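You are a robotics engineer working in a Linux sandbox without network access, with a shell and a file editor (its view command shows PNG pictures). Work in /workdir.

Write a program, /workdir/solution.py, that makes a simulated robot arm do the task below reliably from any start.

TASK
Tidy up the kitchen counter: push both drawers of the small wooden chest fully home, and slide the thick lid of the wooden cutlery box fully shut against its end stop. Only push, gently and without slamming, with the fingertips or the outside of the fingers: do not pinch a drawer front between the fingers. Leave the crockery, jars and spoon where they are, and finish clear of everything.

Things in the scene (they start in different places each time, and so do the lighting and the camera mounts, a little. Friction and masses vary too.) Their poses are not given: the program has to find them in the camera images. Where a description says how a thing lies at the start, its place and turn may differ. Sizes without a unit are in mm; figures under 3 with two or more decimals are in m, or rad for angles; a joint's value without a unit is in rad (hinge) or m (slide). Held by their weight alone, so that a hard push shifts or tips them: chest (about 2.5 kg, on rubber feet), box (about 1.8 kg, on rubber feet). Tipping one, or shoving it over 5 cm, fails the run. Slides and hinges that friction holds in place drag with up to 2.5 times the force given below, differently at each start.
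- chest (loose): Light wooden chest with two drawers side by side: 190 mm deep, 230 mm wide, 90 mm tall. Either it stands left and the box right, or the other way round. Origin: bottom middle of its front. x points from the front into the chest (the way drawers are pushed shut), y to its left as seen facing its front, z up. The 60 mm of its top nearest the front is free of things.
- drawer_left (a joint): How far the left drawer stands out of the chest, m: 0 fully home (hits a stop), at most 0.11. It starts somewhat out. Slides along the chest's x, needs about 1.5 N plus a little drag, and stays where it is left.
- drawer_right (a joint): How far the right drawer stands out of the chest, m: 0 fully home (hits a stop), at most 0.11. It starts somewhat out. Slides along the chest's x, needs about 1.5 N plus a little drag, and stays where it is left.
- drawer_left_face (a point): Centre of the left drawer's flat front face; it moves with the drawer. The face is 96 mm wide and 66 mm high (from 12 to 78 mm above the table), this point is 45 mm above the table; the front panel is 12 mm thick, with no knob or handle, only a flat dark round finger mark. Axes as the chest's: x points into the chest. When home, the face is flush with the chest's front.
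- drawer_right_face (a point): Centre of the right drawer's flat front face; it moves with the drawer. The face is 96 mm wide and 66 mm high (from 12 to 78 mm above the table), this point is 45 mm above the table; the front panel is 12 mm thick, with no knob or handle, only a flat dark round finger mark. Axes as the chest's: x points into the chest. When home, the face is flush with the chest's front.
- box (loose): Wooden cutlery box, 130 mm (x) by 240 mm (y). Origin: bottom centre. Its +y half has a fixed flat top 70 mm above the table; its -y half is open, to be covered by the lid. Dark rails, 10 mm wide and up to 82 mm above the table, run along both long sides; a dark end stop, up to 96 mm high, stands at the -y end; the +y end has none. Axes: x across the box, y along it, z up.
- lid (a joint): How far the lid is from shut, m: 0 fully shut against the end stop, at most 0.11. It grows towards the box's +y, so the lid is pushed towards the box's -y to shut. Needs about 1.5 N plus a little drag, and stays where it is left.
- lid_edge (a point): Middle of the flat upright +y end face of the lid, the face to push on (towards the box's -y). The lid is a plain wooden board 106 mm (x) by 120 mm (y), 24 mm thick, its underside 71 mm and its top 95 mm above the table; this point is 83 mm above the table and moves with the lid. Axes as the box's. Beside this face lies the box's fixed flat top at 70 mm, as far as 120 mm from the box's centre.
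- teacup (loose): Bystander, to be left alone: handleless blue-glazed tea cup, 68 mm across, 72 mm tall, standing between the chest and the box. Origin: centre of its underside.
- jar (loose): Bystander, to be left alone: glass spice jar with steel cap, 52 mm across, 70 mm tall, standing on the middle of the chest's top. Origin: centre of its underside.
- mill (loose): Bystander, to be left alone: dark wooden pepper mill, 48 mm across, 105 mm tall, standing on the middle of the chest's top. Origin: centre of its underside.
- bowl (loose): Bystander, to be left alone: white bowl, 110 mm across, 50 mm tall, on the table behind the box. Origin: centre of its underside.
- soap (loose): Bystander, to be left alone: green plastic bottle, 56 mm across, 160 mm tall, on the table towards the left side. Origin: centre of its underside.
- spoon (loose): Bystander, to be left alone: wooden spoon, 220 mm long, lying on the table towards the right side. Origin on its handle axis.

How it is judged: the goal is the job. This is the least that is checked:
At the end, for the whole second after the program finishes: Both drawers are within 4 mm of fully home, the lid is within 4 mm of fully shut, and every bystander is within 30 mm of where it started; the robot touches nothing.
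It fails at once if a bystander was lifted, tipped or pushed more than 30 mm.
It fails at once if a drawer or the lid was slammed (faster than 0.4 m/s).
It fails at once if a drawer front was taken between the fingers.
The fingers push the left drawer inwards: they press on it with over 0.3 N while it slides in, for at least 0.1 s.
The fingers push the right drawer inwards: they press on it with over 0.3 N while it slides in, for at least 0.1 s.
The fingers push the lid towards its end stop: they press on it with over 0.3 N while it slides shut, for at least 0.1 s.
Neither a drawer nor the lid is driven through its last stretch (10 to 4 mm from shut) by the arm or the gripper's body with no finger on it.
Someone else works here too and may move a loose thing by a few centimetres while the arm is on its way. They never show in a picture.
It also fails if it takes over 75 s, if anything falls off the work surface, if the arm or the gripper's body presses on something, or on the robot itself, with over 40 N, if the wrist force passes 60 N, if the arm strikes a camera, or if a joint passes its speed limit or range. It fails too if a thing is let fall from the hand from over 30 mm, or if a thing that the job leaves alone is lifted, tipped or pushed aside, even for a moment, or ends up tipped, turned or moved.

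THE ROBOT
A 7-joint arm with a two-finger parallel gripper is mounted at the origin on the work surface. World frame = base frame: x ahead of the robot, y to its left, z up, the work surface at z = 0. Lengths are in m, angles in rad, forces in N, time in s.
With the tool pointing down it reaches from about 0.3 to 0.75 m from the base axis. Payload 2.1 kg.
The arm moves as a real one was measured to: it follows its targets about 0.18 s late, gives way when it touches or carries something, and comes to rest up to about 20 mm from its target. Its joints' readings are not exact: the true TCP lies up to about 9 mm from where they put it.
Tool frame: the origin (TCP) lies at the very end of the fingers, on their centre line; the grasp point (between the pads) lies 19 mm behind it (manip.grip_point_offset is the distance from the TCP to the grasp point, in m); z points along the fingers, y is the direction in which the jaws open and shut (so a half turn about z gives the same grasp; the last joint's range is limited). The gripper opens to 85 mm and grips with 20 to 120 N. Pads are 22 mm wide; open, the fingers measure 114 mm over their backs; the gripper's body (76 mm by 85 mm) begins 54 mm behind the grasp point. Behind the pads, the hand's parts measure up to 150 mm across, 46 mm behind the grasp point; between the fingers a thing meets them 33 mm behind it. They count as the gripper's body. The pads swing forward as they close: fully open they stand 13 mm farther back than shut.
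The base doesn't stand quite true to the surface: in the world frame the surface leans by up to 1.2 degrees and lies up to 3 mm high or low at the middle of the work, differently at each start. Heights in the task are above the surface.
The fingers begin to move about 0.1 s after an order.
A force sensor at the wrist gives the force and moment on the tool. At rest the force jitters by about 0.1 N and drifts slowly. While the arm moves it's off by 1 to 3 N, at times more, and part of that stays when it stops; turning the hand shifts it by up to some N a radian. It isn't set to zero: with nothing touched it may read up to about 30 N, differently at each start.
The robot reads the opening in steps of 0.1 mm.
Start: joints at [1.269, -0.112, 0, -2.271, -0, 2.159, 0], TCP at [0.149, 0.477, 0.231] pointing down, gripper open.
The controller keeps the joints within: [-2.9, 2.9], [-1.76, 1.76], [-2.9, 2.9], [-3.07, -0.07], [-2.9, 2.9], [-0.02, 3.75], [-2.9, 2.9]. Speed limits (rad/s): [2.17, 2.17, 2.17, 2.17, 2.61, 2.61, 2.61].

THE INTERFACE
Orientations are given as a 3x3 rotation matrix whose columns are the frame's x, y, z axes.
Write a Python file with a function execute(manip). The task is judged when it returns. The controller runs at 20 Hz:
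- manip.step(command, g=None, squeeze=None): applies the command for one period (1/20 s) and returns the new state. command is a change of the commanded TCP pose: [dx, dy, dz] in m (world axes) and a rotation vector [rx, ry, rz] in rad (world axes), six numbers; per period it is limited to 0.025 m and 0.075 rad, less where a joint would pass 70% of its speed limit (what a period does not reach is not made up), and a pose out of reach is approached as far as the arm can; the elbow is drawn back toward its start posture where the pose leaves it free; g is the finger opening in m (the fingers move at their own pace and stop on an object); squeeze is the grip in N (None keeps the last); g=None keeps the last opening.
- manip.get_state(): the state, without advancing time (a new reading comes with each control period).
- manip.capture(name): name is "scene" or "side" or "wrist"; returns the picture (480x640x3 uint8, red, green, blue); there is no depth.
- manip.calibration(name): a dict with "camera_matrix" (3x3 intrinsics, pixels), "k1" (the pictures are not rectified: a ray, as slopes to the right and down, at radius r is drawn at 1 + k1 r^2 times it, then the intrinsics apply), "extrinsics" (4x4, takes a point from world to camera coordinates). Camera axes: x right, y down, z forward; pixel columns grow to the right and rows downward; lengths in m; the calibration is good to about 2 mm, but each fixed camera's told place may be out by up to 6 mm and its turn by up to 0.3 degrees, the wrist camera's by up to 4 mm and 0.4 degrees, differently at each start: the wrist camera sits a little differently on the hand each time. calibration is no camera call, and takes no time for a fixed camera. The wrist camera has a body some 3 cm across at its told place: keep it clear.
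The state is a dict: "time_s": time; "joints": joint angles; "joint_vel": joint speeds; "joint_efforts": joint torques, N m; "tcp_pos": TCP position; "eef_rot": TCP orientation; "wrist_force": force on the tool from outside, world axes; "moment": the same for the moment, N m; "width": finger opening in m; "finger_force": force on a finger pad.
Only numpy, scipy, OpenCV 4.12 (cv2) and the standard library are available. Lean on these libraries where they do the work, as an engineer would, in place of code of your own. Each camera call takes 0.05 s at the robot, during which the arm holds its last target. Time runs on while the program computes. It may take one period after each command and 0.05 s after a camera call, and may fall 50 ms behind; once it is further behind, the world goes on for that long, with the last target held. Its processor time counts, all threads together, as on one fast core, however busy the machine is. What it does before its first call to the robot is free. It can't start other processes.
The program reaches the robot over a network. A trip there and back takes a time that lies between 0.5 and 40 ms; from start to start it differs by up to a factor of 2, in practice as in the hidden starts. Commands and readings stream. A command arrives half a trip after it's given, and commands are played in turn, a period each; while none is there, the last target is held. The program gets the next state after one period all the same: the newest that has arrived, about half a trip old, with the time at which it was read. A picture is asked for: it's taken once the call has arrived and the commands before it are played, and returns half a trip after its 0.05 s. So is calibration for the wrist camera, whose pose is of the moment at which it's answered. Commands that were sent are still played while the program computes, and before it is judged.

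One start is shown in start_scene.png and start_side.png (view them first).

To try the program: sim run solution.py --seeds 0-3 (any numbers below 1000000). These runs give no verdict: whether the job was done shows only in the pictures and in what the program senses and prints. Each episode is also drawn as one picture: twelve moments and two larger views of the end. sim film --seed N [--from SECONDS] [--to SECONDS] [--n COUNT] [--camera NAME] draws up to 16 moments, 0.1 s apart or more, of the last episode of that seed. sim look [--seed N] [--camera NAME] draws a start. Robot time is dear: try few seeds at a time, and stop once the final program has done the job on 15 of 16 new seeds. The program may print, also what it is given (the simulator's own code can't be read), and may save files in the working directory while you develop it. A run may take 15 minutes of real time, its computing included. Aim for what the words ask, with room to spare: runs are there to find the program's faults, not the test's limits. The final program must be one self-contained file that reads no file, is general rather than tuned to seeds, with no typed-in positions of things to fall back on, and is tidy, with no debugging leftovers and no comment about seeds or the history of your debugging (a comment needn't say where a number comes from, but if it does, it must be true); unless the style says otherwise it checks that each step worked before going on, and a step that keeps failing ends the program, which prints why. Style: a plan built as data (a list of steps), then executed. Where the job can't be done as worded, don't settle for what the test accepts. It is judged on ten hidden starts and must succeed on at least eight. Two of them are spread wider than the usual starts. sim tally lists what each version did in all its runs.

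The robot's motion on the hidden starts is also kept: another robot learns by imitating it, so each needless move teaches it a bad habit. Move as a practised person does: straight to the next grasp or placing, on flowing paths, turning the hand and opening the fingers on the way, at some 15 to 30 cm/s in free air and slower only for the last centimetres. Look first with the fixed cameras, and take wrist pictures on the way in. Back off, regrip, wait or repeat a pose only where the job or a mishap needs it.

```bash
cd /workdir; ls -la; sim --help; python3 -V; nproc
```

View /workdir/start_scene.png

View /workdir/start_side.png

```text
total 784
drwxr-xr-x  3 agent agent   4096 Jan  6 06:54 .
drwxr-xr-x 23 root  root    4096 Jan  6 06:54 ..
drwxr-xr-x  2 agent agent   4096 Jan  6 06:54 pics
-rw-r--r--  1 agent agent 395981 Jan  1  1970 start_scene.png
-rw-r--r--  1 agent agent 392884 Jan  1  1970 start_side.png
usage: sim [-h] {run,look,film,tally} ...

positional arguments:
  {run,look,film,tally}

options:
  -h, --help            show this help message and exit
Python 3.13.15
4
```

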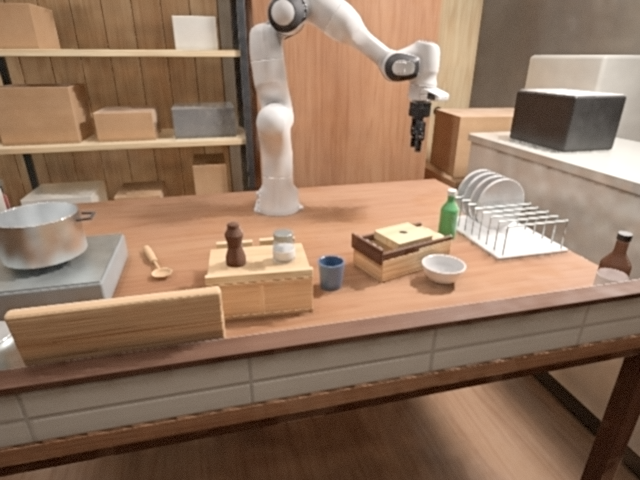

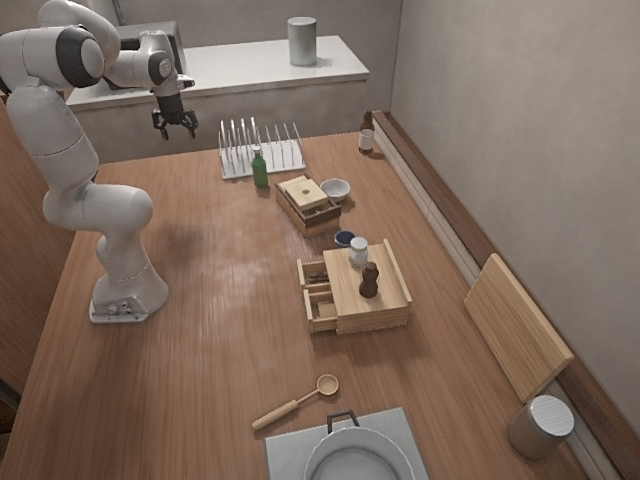

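```bash
cd /workdir; sim run --help; sim look --help; sim film --help; sim tally; ls pics; for s in 1 2 3; do sim look --seed $s; done; ls pics; python3 -c "import scipy,cv2,numpy;print(scipy.__version__,numpy.__version__)"; pip list 2>/dev/null
```

```text
usage: sim run [-h] [--seeds SEEDS] [--film] program

positional arguments:
  program

options:
  -h, --help     show this help message and exit
  --seeds SEEDS
  --film
usage: sim look [-h] [--seed SEED] [--camera CAMERA]

options:
  -h, --help       show this help message and exit
  --seed SEED
  --camera CAMERA
usage: sim film [-h] [--seed SEED] [--from START] [--to STOP] [--n N]
                [--camera CAMERA]

options:
  -h, --help       show this help message and exit
  --seed SEED
  --from START
  --to STOP
  --n N
  --camera CAMERA
no runs yet
picture: /workdir/pics/look_1.png
picture: /workdir/pics/look_2.png
picture: /workdir/pics/look_3.png
look_1.png
look_2.png
look_3.png
1.16.1 2.3.5
```

View /workdir/pics/look_1.png

View /workdir/pics/look_2.png

View /workdir/pics/look_3.png

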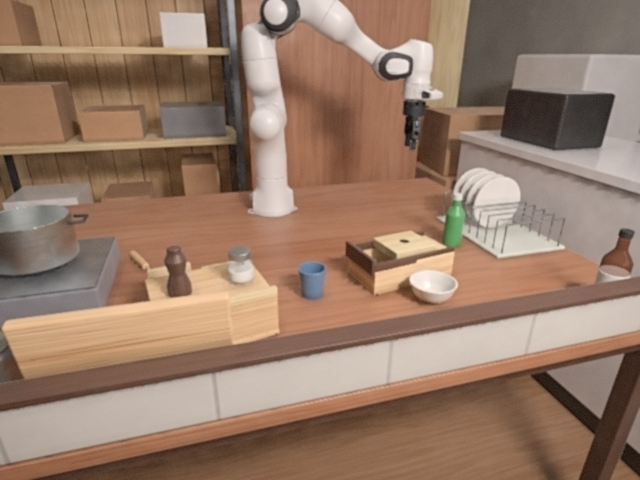

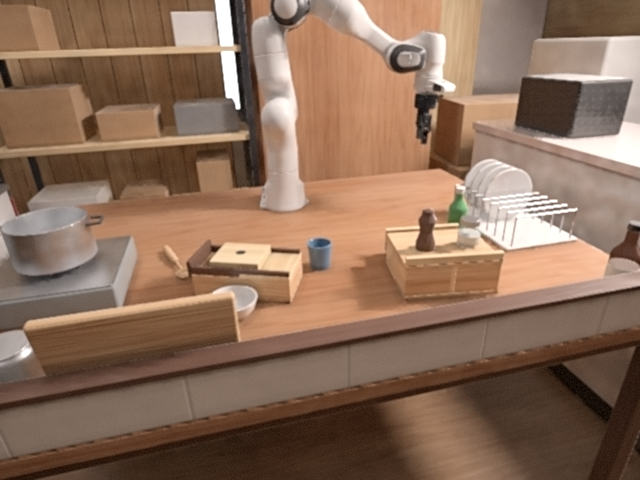

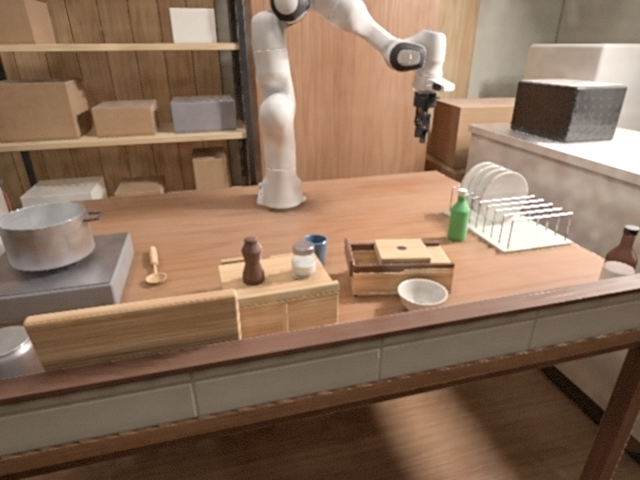

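```bash
cd /workdir; mkdir -p data; cat > probe.py <<'E'
import numpy as np, pickle, os
def execute(m):
    d={'state':m.get_state()}
    for c in ('scene','side','wrist'):
        d[c]=(m.capture(c),m.calibration(c))
    n=len([f for f in os.listdir('data') if f.startswith('p')])
    import time
    pickle.dump(d,open('data/p%d.pkl'%time.time_ns(),'wb'))
    np.set_printoptions(precision=4,suppress=True)
    print(n, d['state'], m.grip_point_offset, [a for a in dir(m) if a[0]!='_'])
    for c in ('scene','side','wrist'): print(c,d[c][1], np.linalg.inv(d[c][1]['extrinsics']))
E
time sim run probe.py --seeds 0-1; ls data pics
```

```text
seed 0: ran (1.49 s)
  peaks (forces smoothed over 0.04 s; joint_speed as a share of its limit): {'wrist_N': 0.04, 'joint_speed': 0.0}
  printed:
    1 {'time_s': 0.0, 'joints': array([ 1.269 , -0.1092,  0.    , -2.2718, -0.    ,  2.1592,  0.    ]), 'joint_vel': array([-0.0016, -0.0005, -0.0013, -0.0004,  0.001 ,  0.0021,  0.0002]), 'joint_efforts': array([ -0.0982, -26.821 ,  -0.2153,  22.6546,   0.5742,   2.5097,
             0.023 ]), 'tcp_pos': array([0.1484, 0.4768, 0.2297]), 'eef_rot': array([[ 0.2972,  0.9548, -0.001 ],
           [ 0.9548, -0.2972, -0.0032],
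           [-0.0034,  0.    , -1.    ]]), 'wrist_force': array([ 2.2791,  4.3318, -7.2527]), 'moment': array([ 0.1129, -0.1428, -0.0521]), 'finger_force': 0.0, 'width': 0.085426} 0.0187 ['PlanningError', 'calibration', 'capture', 'get_state', 'grip_point_offset', 'step']
    scene {'camera_matrix': array([[424.4819,   0.    , 320.8615],
           [  0.    , 424.4819, 244.0554],
           [  0.    ,   0.    ,   1.    ]]), 'k1': -0.0037628942851590337, 'extrinsics': array([[ 0.257 ,  0.9663,  0.0161, -0.16  ],
           [ 0.4163, -0.0957, -0.9042, -0.1381],
           [-0.8722,  0.2391, -0.4268,  1.6015],
           [ 0.    ,  0.    ,  0.    ,  1.    ]])} [[ 0.257   0.4163 -0.8722  1.4954]
     [ 0.9663 -0.0957  0.2391 -0.2415]
     [ 0.0161 -0.9042 -0.4268  0.5612]
     [ 0.      0.      0.      1.    ]]
    side {'camera_matrix': array([[385.9845,   0.    , 316.6503],
           [  0.    , 385.9845, 239.9461],
           [  0.    ,   0.    ,   1.    ]]), 'k1': -0.05604558010481758, 'extrinsics': array([[ 0.9776, -0.2105,  0.0028, -0.5092],
           [-0.1412, -0.6654, -0.7331,  0.1442],
           [ 0.1561,  0.7162, -0.6802,  1.1018],
           [ 0.    ,  0.    ,  0.    ,  1.    ]])} [[ 0.9776 -0.1412  0.1561  0.3461]
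     [-0.2105 -0.6654  0.7162 -0.8004]
     [ 0.0028 -0.7331 -0.6802  0.8565]
     [ 0.      0.      0.      1.    ]]
    wrist {'camera_matrix': array([[524.4625,   0.    , 310.3156],
           [  0.    , 524.4625, 236.2635],
           [  0.    ,   0.    ,   1.    ]]), 'k1': -0.14259155491752107, 'extrinsics': array([[-0.9546,  0.298 , -0.0007, -0.0077],
           [ 0.2824,  0.9056,  0.3165, -0.5144],
           [ 0.0949,  0.3019, -0.9486,  0.2207],
           [ 0.    ,  0.    ,  0.    ,  1.    ]])} [[-0.9546  0.2824  0.0949  0.117 ]
     [ 0.298   0.9056  0.3019  0.4015]
     [-0.0007  0.3165 -0.9486  0.3722]
     [ 0.      0.      0.      1.    ]]
seed 1: ran (1.47 s)
  peaks (forces smoothed over 0.04 s; joint_speed as a share of its limit): {'wrist_N': 0.04, 'joint_speed': 0.0}
  printed:
    0 {'time_s': 0.0, 'joints': array([ 1.269 , -0.1092,  0.    , -2.2718,  0.    ,  2.1592, -0.    ]), 'joint_vel': array([-0.0013,  0.0002,  0.0024,  0.001 ,  0.0007,  0.0016,  0.001 ]), 'joint_efforts': array([ -0.4284, -26.4012,  -0.5702,  22.8038,   0.5819,   2.5467,
             0.0244]), 'tcp_pos': array([0.1484, 0.4768, 0.2297]), 'eef_rot': array([[ 0.2972,  0.9548, -0.001 ],
           [ 0.9548, -0.2972, -0.0032],
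           [-0.0034, -0.    , -1.    ]]), 'wrist_force': array([ 0.6317, -4.1643, -1.8711]), 'moment': array([-0.045 ,  0.0035, -0.0428]), 'finger_force': 0.0, 'width': 0.085426} 0.0187 ['PlanningError', 'calibration', 'capture', 'get_state', 'grip_point_offset', 'step']
    scene {'camera_matrix': array([[424.4819,   0.    , 320.8615],
           [  0.    , 424.4819, 244.0554],
           [  0.    ,   0.    ,   1.    ]]), 'k1': -0.0037628942851590337, 'extrinsics': array([[ 0.2817,  0.9595,  0.0032, -0.1803],
           [ 0.3748, -0.107 , -0.9209, -0.1249],
           [-0.8833,  0.2606, -0.3898,  1.5951],
           [ 0.    ,  0.    ,  0.    ,  1.    ]])} [[ 0.2817  0.3748 -0.8833  1.5065]
     [ 0.9595 -0.107   0.2606 -0.2561]
     [ 0.0032 -0.9209 -0.3898  0.5073]
     [ 0.      0.      0.      1.    ]]
    side {'camera_matrix': array([[385.9845,   0.    , 316.6503],
           [  0.    , 385.9845, 239.9461],
           [  0.    ,   0.    ,   1.    ]]), 'k1': -0.05604558010481758, 'extrinsics': array([[ 0.9715, -0.2341, -0.0366, -0.4991],
           [-0.1894, -0.6748, -0.7133,  0.1731],
           [ 0.1423,  0.6999, -0.6999,  1.108 ],
           [ 0.    ,  0.    ,  0.    ,  1.    ]])} [[ 0.9715 -0.1894  0.1423  0.36  ]
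     [-0.2341 -0.6748  0.6999 -0.7756]
     [-0.0366 -0.7133 -0.6999  0.8807]
     [ 0.      0.      0.      1.    ]]
    wrist {'camera_matrix': array([[524.4625,   0.    , 310.3156],
           [  0.    , 524.4625, 236.2635],
           [  0.    ,   0.    ,   1.    ]]), 'k1': -0.14259155491752107, 'extrinsics': array([[-0.9546,  0.298 , -0.0007, -0.0077],
           [ 0.2824,  0.9056,  0.3165, -0.5144],
           [ 0.0949,  0.3019, -0.9486,  0.2207],
           [ 0.    ,  0.    ,  0.    ,  1.    ]])} [[-0.9546  0.2824  0.0949  0.117 ]
     [ 0.298   0.9056  0.3019  0.4015]
     [-0.0007  0.3165 -0.9486  0.3722]
     [ 0.      0.      0.      1.    ]]
2 run
data:
p1799218526568897655.pkl
p1799218528043235655.pkl

pics:
look_1.png
look_2.png
look_3.png

real	0m6.970s
user	0m0.023s
sys	0m0.015s
```

```bash
cd /workdir; rm data/*; cat > probe.py <<'E'
import numpy as np, pickle, os, time
def execute(m):
    d={'state':m.get_state()}
    for c in ('scene','side','wrist'):
        d[c]=(m.capture(c),m.calibration(c))
    n='p%d.pkl'%time.time_ns()
    pickle.dump(d,open('data/'+n,'wb'))
    print('FILE',n)
E
cat > ren.py <<'E'
import sys,re,os
seed=None
for l in sys.stdin:
    m=re.match(r'seed (\d+)',l)
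    if m: seed=int(m.group(1))
    m=re.search(r'FILE (\S+)',l)
    if m: os.rename('data/'+m.group(1),'data/%s%d.pkl'%(sys.argv[1],seed))
    else: print(l,end='')
E
sim run probe.py --seeds 0-23 | python3 ren.py s | tail -3
cat > mont.py <<'E'
import pickle,cv2,numpy as np
for cam,crop in (('side',(200,130,520,400)),('scene',(140,160,560,380))):
  for k in range(2):
    ims=[]
    for s in range(12*k,12*k+12):
        d=pickle.load(open(f'data/s{s}.pkl','rb'))
        im=d[cam][0][crop[1]:crop[3],crop[0]:crop[2],::-1]
        im=cv2.resize(im,None,fx=1.5,fy=1.5,interpolation=cv2.INTER_CUBIC)
        cv2.putText(im,str(s),(5,20),0,.7,(0,255,255),2); ims.append(im)
    n=4 if cam=='side' else 3
    cv2.imwrite(f'pics/m_{cam}{k}.png',np.vstack([np.hstack(ims[i:i+n]) for i in range(0,12,n)]))
d=pickle.load(open(f'data/s0.pkl','rb'));cv2.imwrite('pics/w.png',d['wrist'][0][...,::-1])
E
python3 mont.py
```

View /workdir/pics/m_side0.png

View /workdir/pics/m_side1.png

View /workdir/pics/m_scene0.png

View /workdir/pics/w.png

```text
  peaks (forces smoothed over 0.04 s; joint_speed as a share of its limit): {'wrist_N': 0.04, 'joint_speed': 0.0}
  printed:
24 run
```

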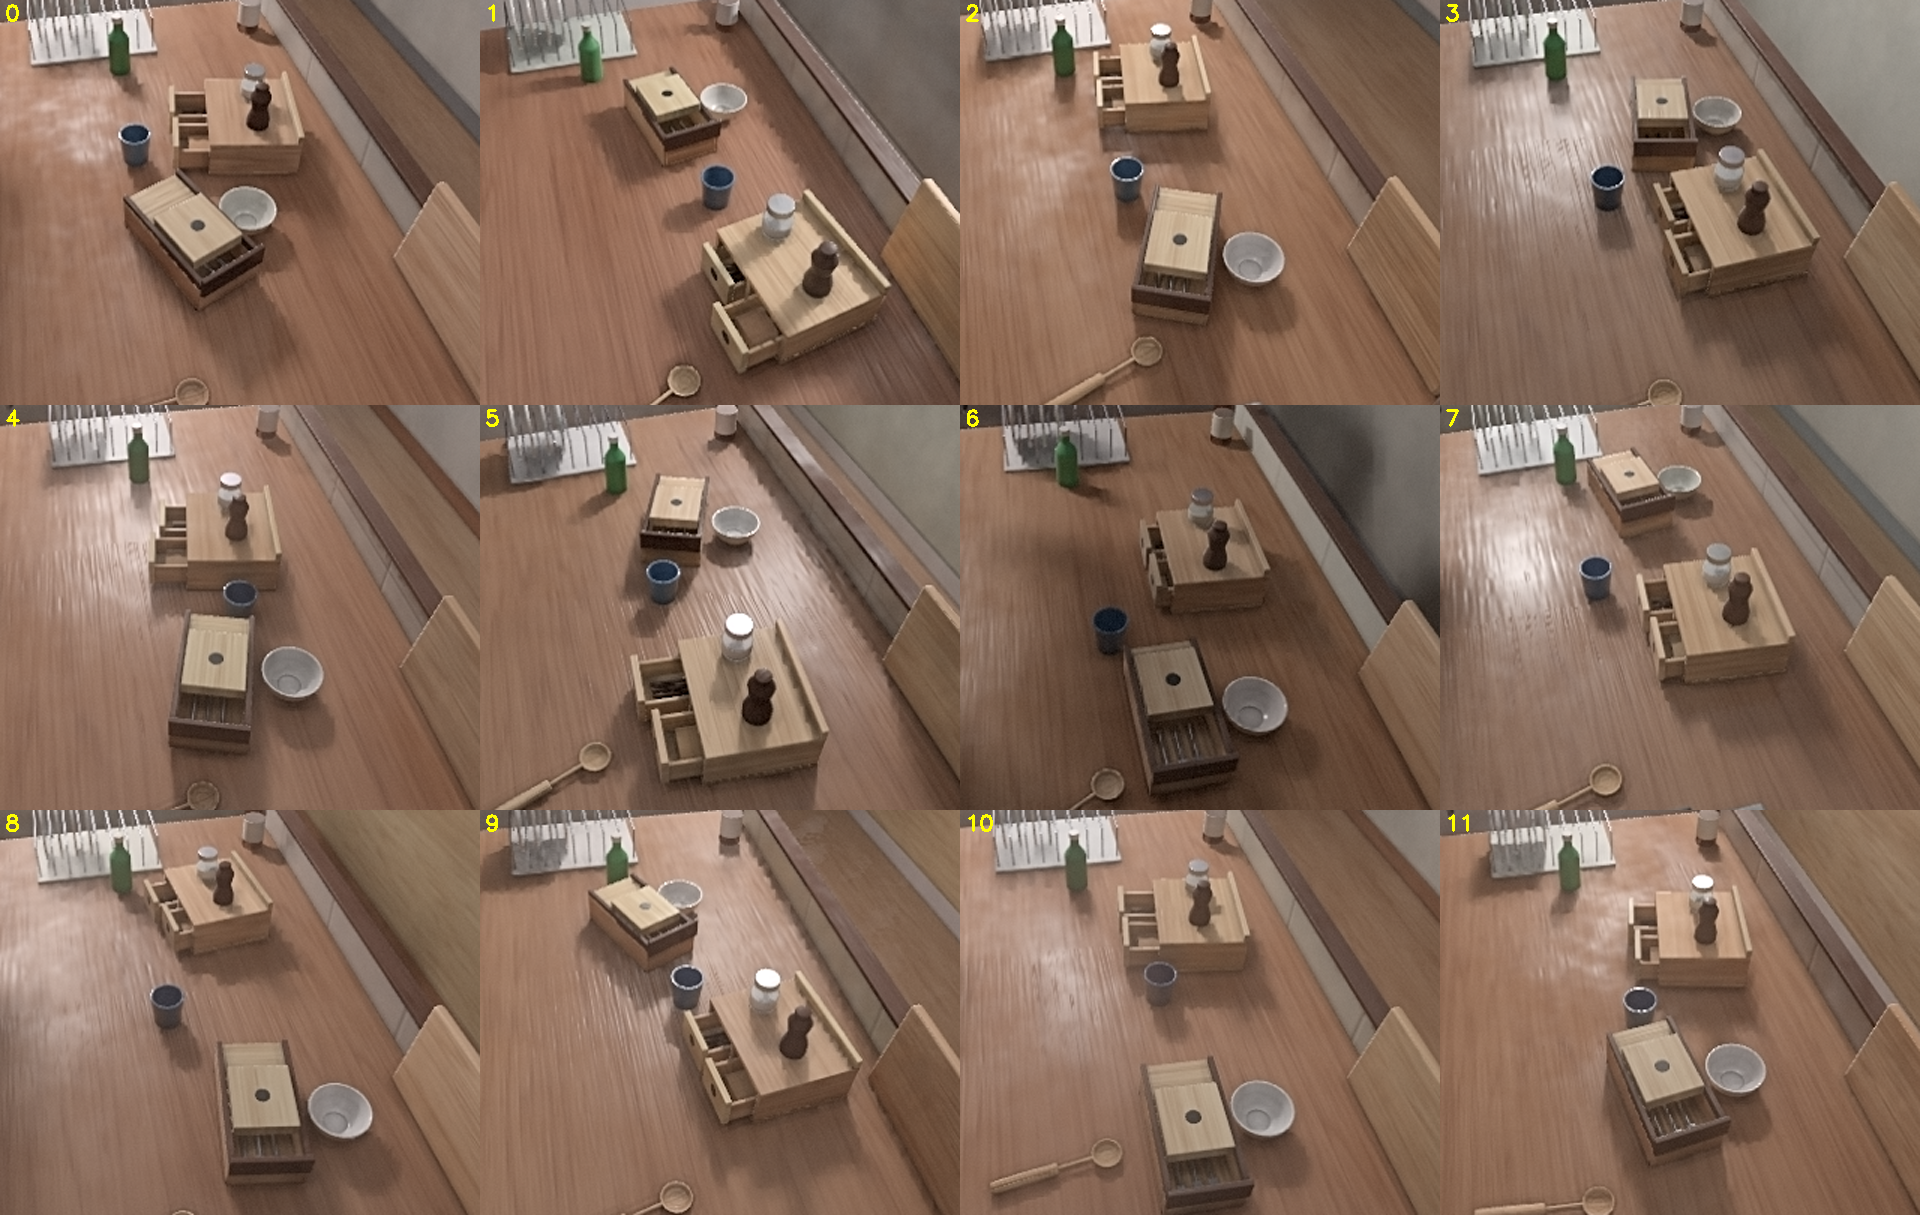

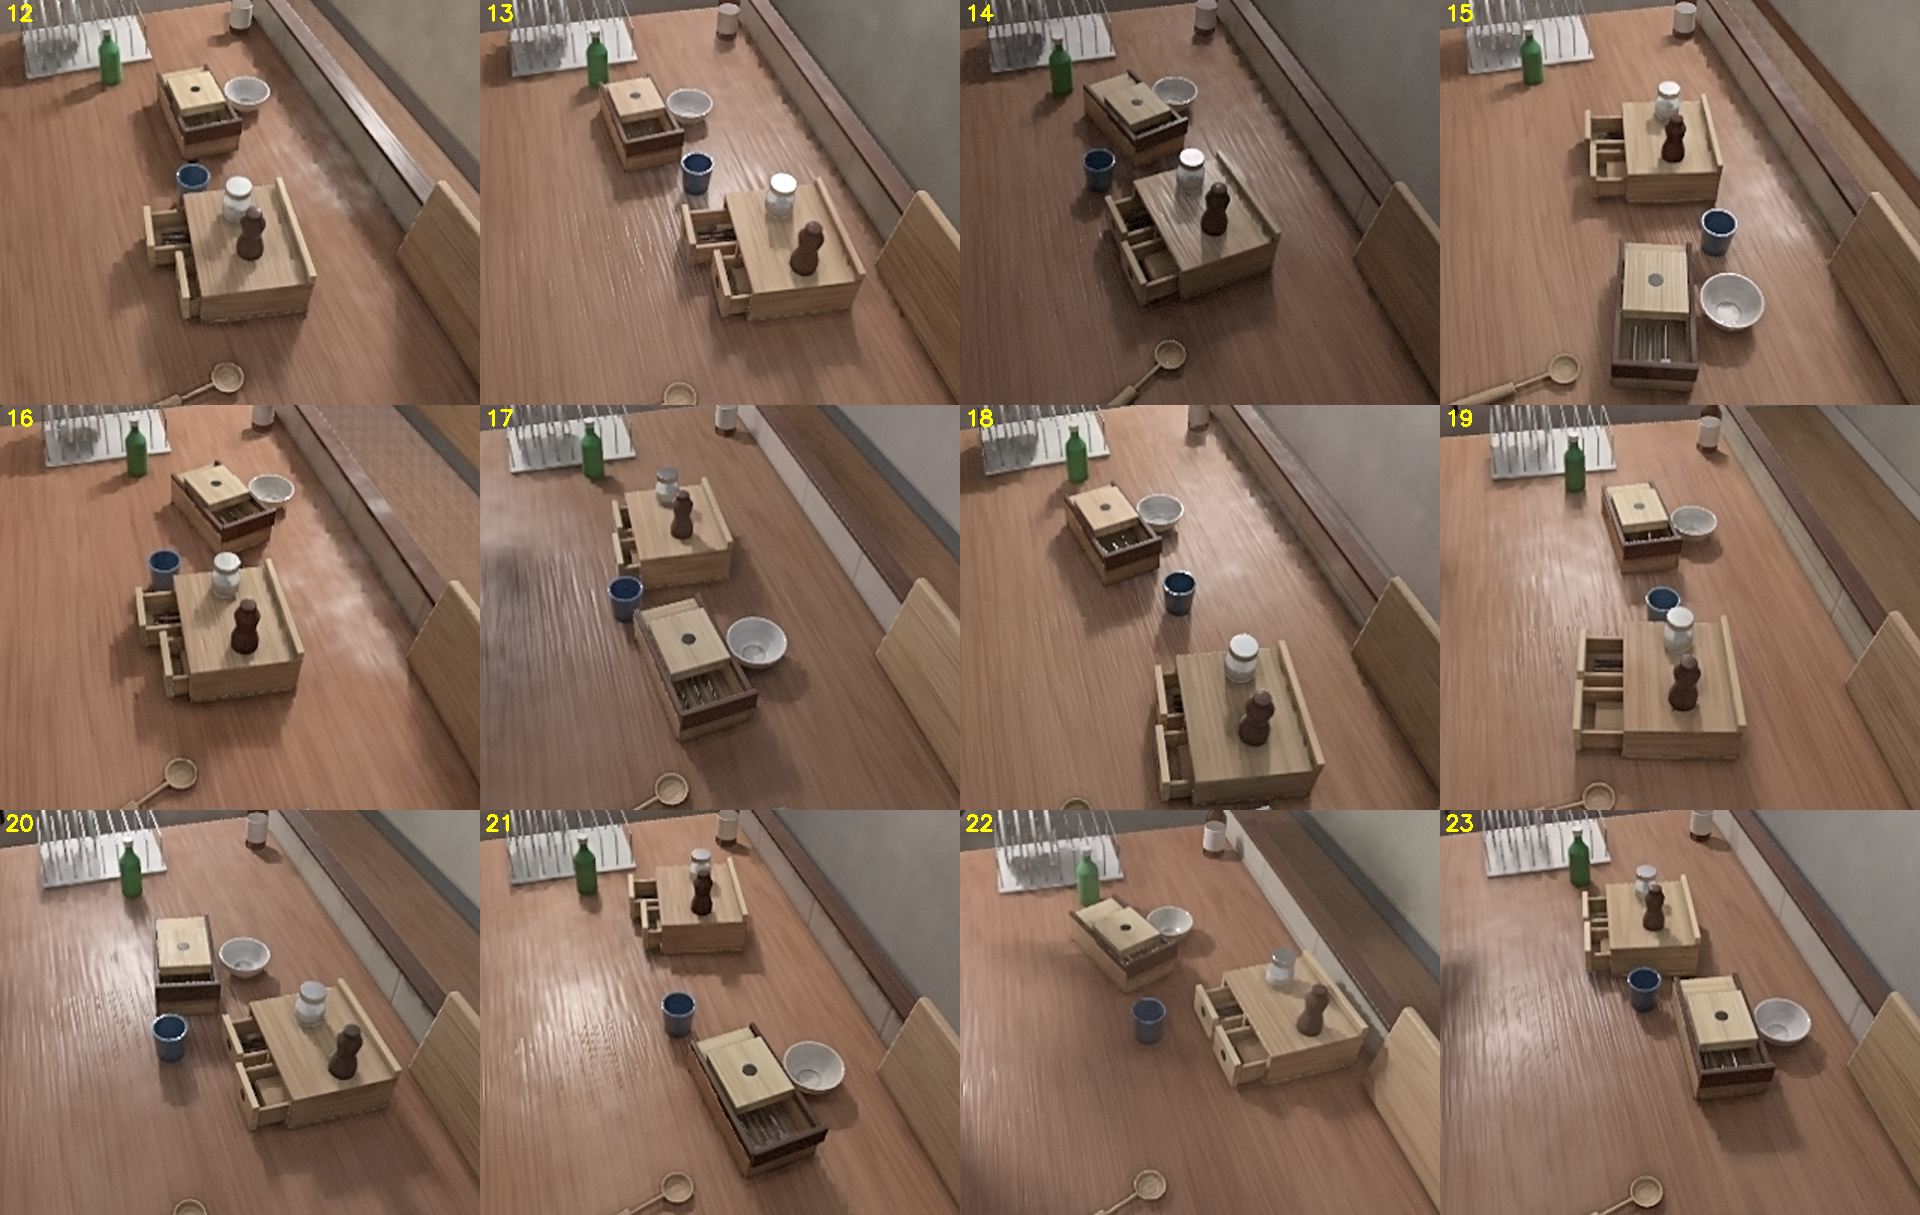

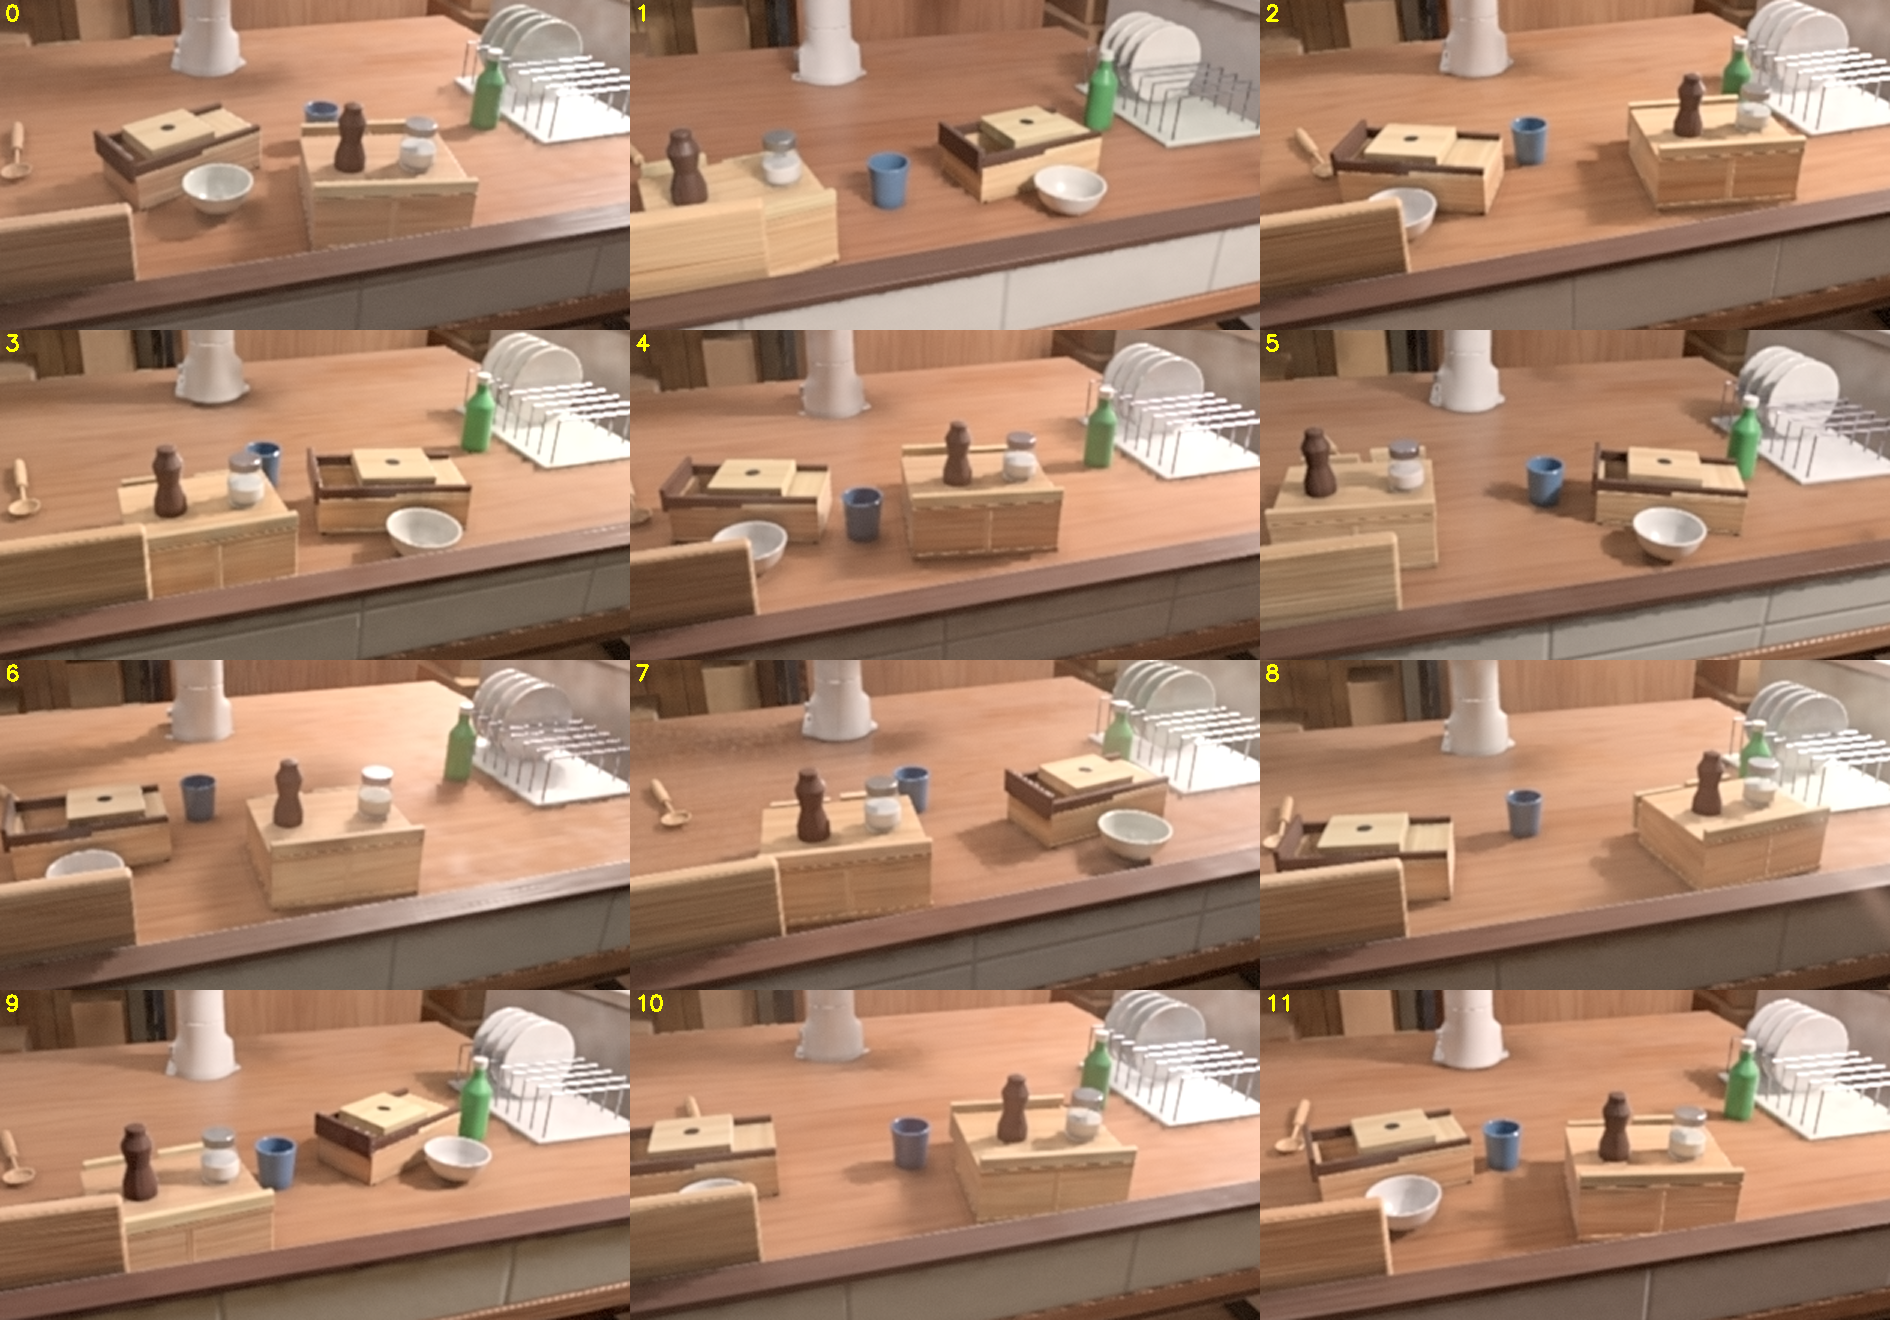

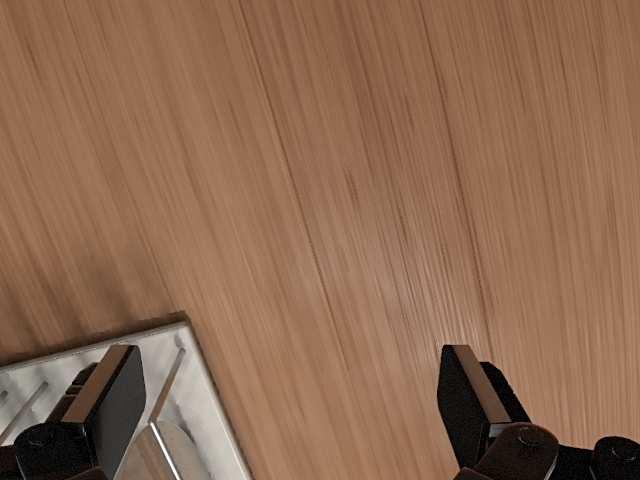

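```bash
cd /workdir; cat > dev.py <<'E'
import pickle,cv2,numpy as np
def load(s): return pickle.load(open(f'data/s{s}.pkl','rb'))
def proj(cal,P):
    E=np.array(cal['extrinsics']);K=np.array(cal['camera_matrix'])
    c=P@E[:3,:3].T+E[:3,3]; u=c[...,:2]/c[...,2:]
    u=u*(1+cal['k1']*(u**2).sum(-1,keepdims=True))
    return u*[K[0,0],K[1,1]]+K[:2,2]
def rect(im,cal,z,res=.002,x=(.25,.9),y=(-.5,.55)):
    X,Y=np.meshgrid(np.arange(*x,res),np.arange(y[1],y[0],-res))
    uv=proj(cal,np.stack([X,Y,0*X+z],-1)).astype(np.float32)
    return cv2.remap(im,uv[...,0],uv[...,1],cv2.INTER_LINEAR)
E
cat > t1.py <<'E'
from dev import *
ims=[];hs=[]
for s in [0,1,2,4,6,8,9,10,13,14,22,23]:
    im,cal=load(s)['side']
    r=rect(im,cal,.09)
    f=cv2.GaussianBlur(r.astype(np.float32),(0,0),1)+4
    R,G,B=np.log(f).transpose(2,0,1)
    h=(G-B)-(R-G)
    r=r[...,::-1].copy();cv2.putText(r,str(s),(5,20),0,.7,(0,255,255),2)
    ims.append(r);hs.append(np.clip(128+h*500,0,255).astype(np.uint8))
cv2.imwrite('pics/a.png',np.vstack([np.hstack(ims[:6]),np.hstack(ims[6:])]))
cv2.imwrite('pics/b.png',np.vstack([np.hstack(hs[:6]),np.hstack(hs[6:])]))
E
python3 t1.py
```

View /workdir/pics/a.png

View /workdir/pics/b.png

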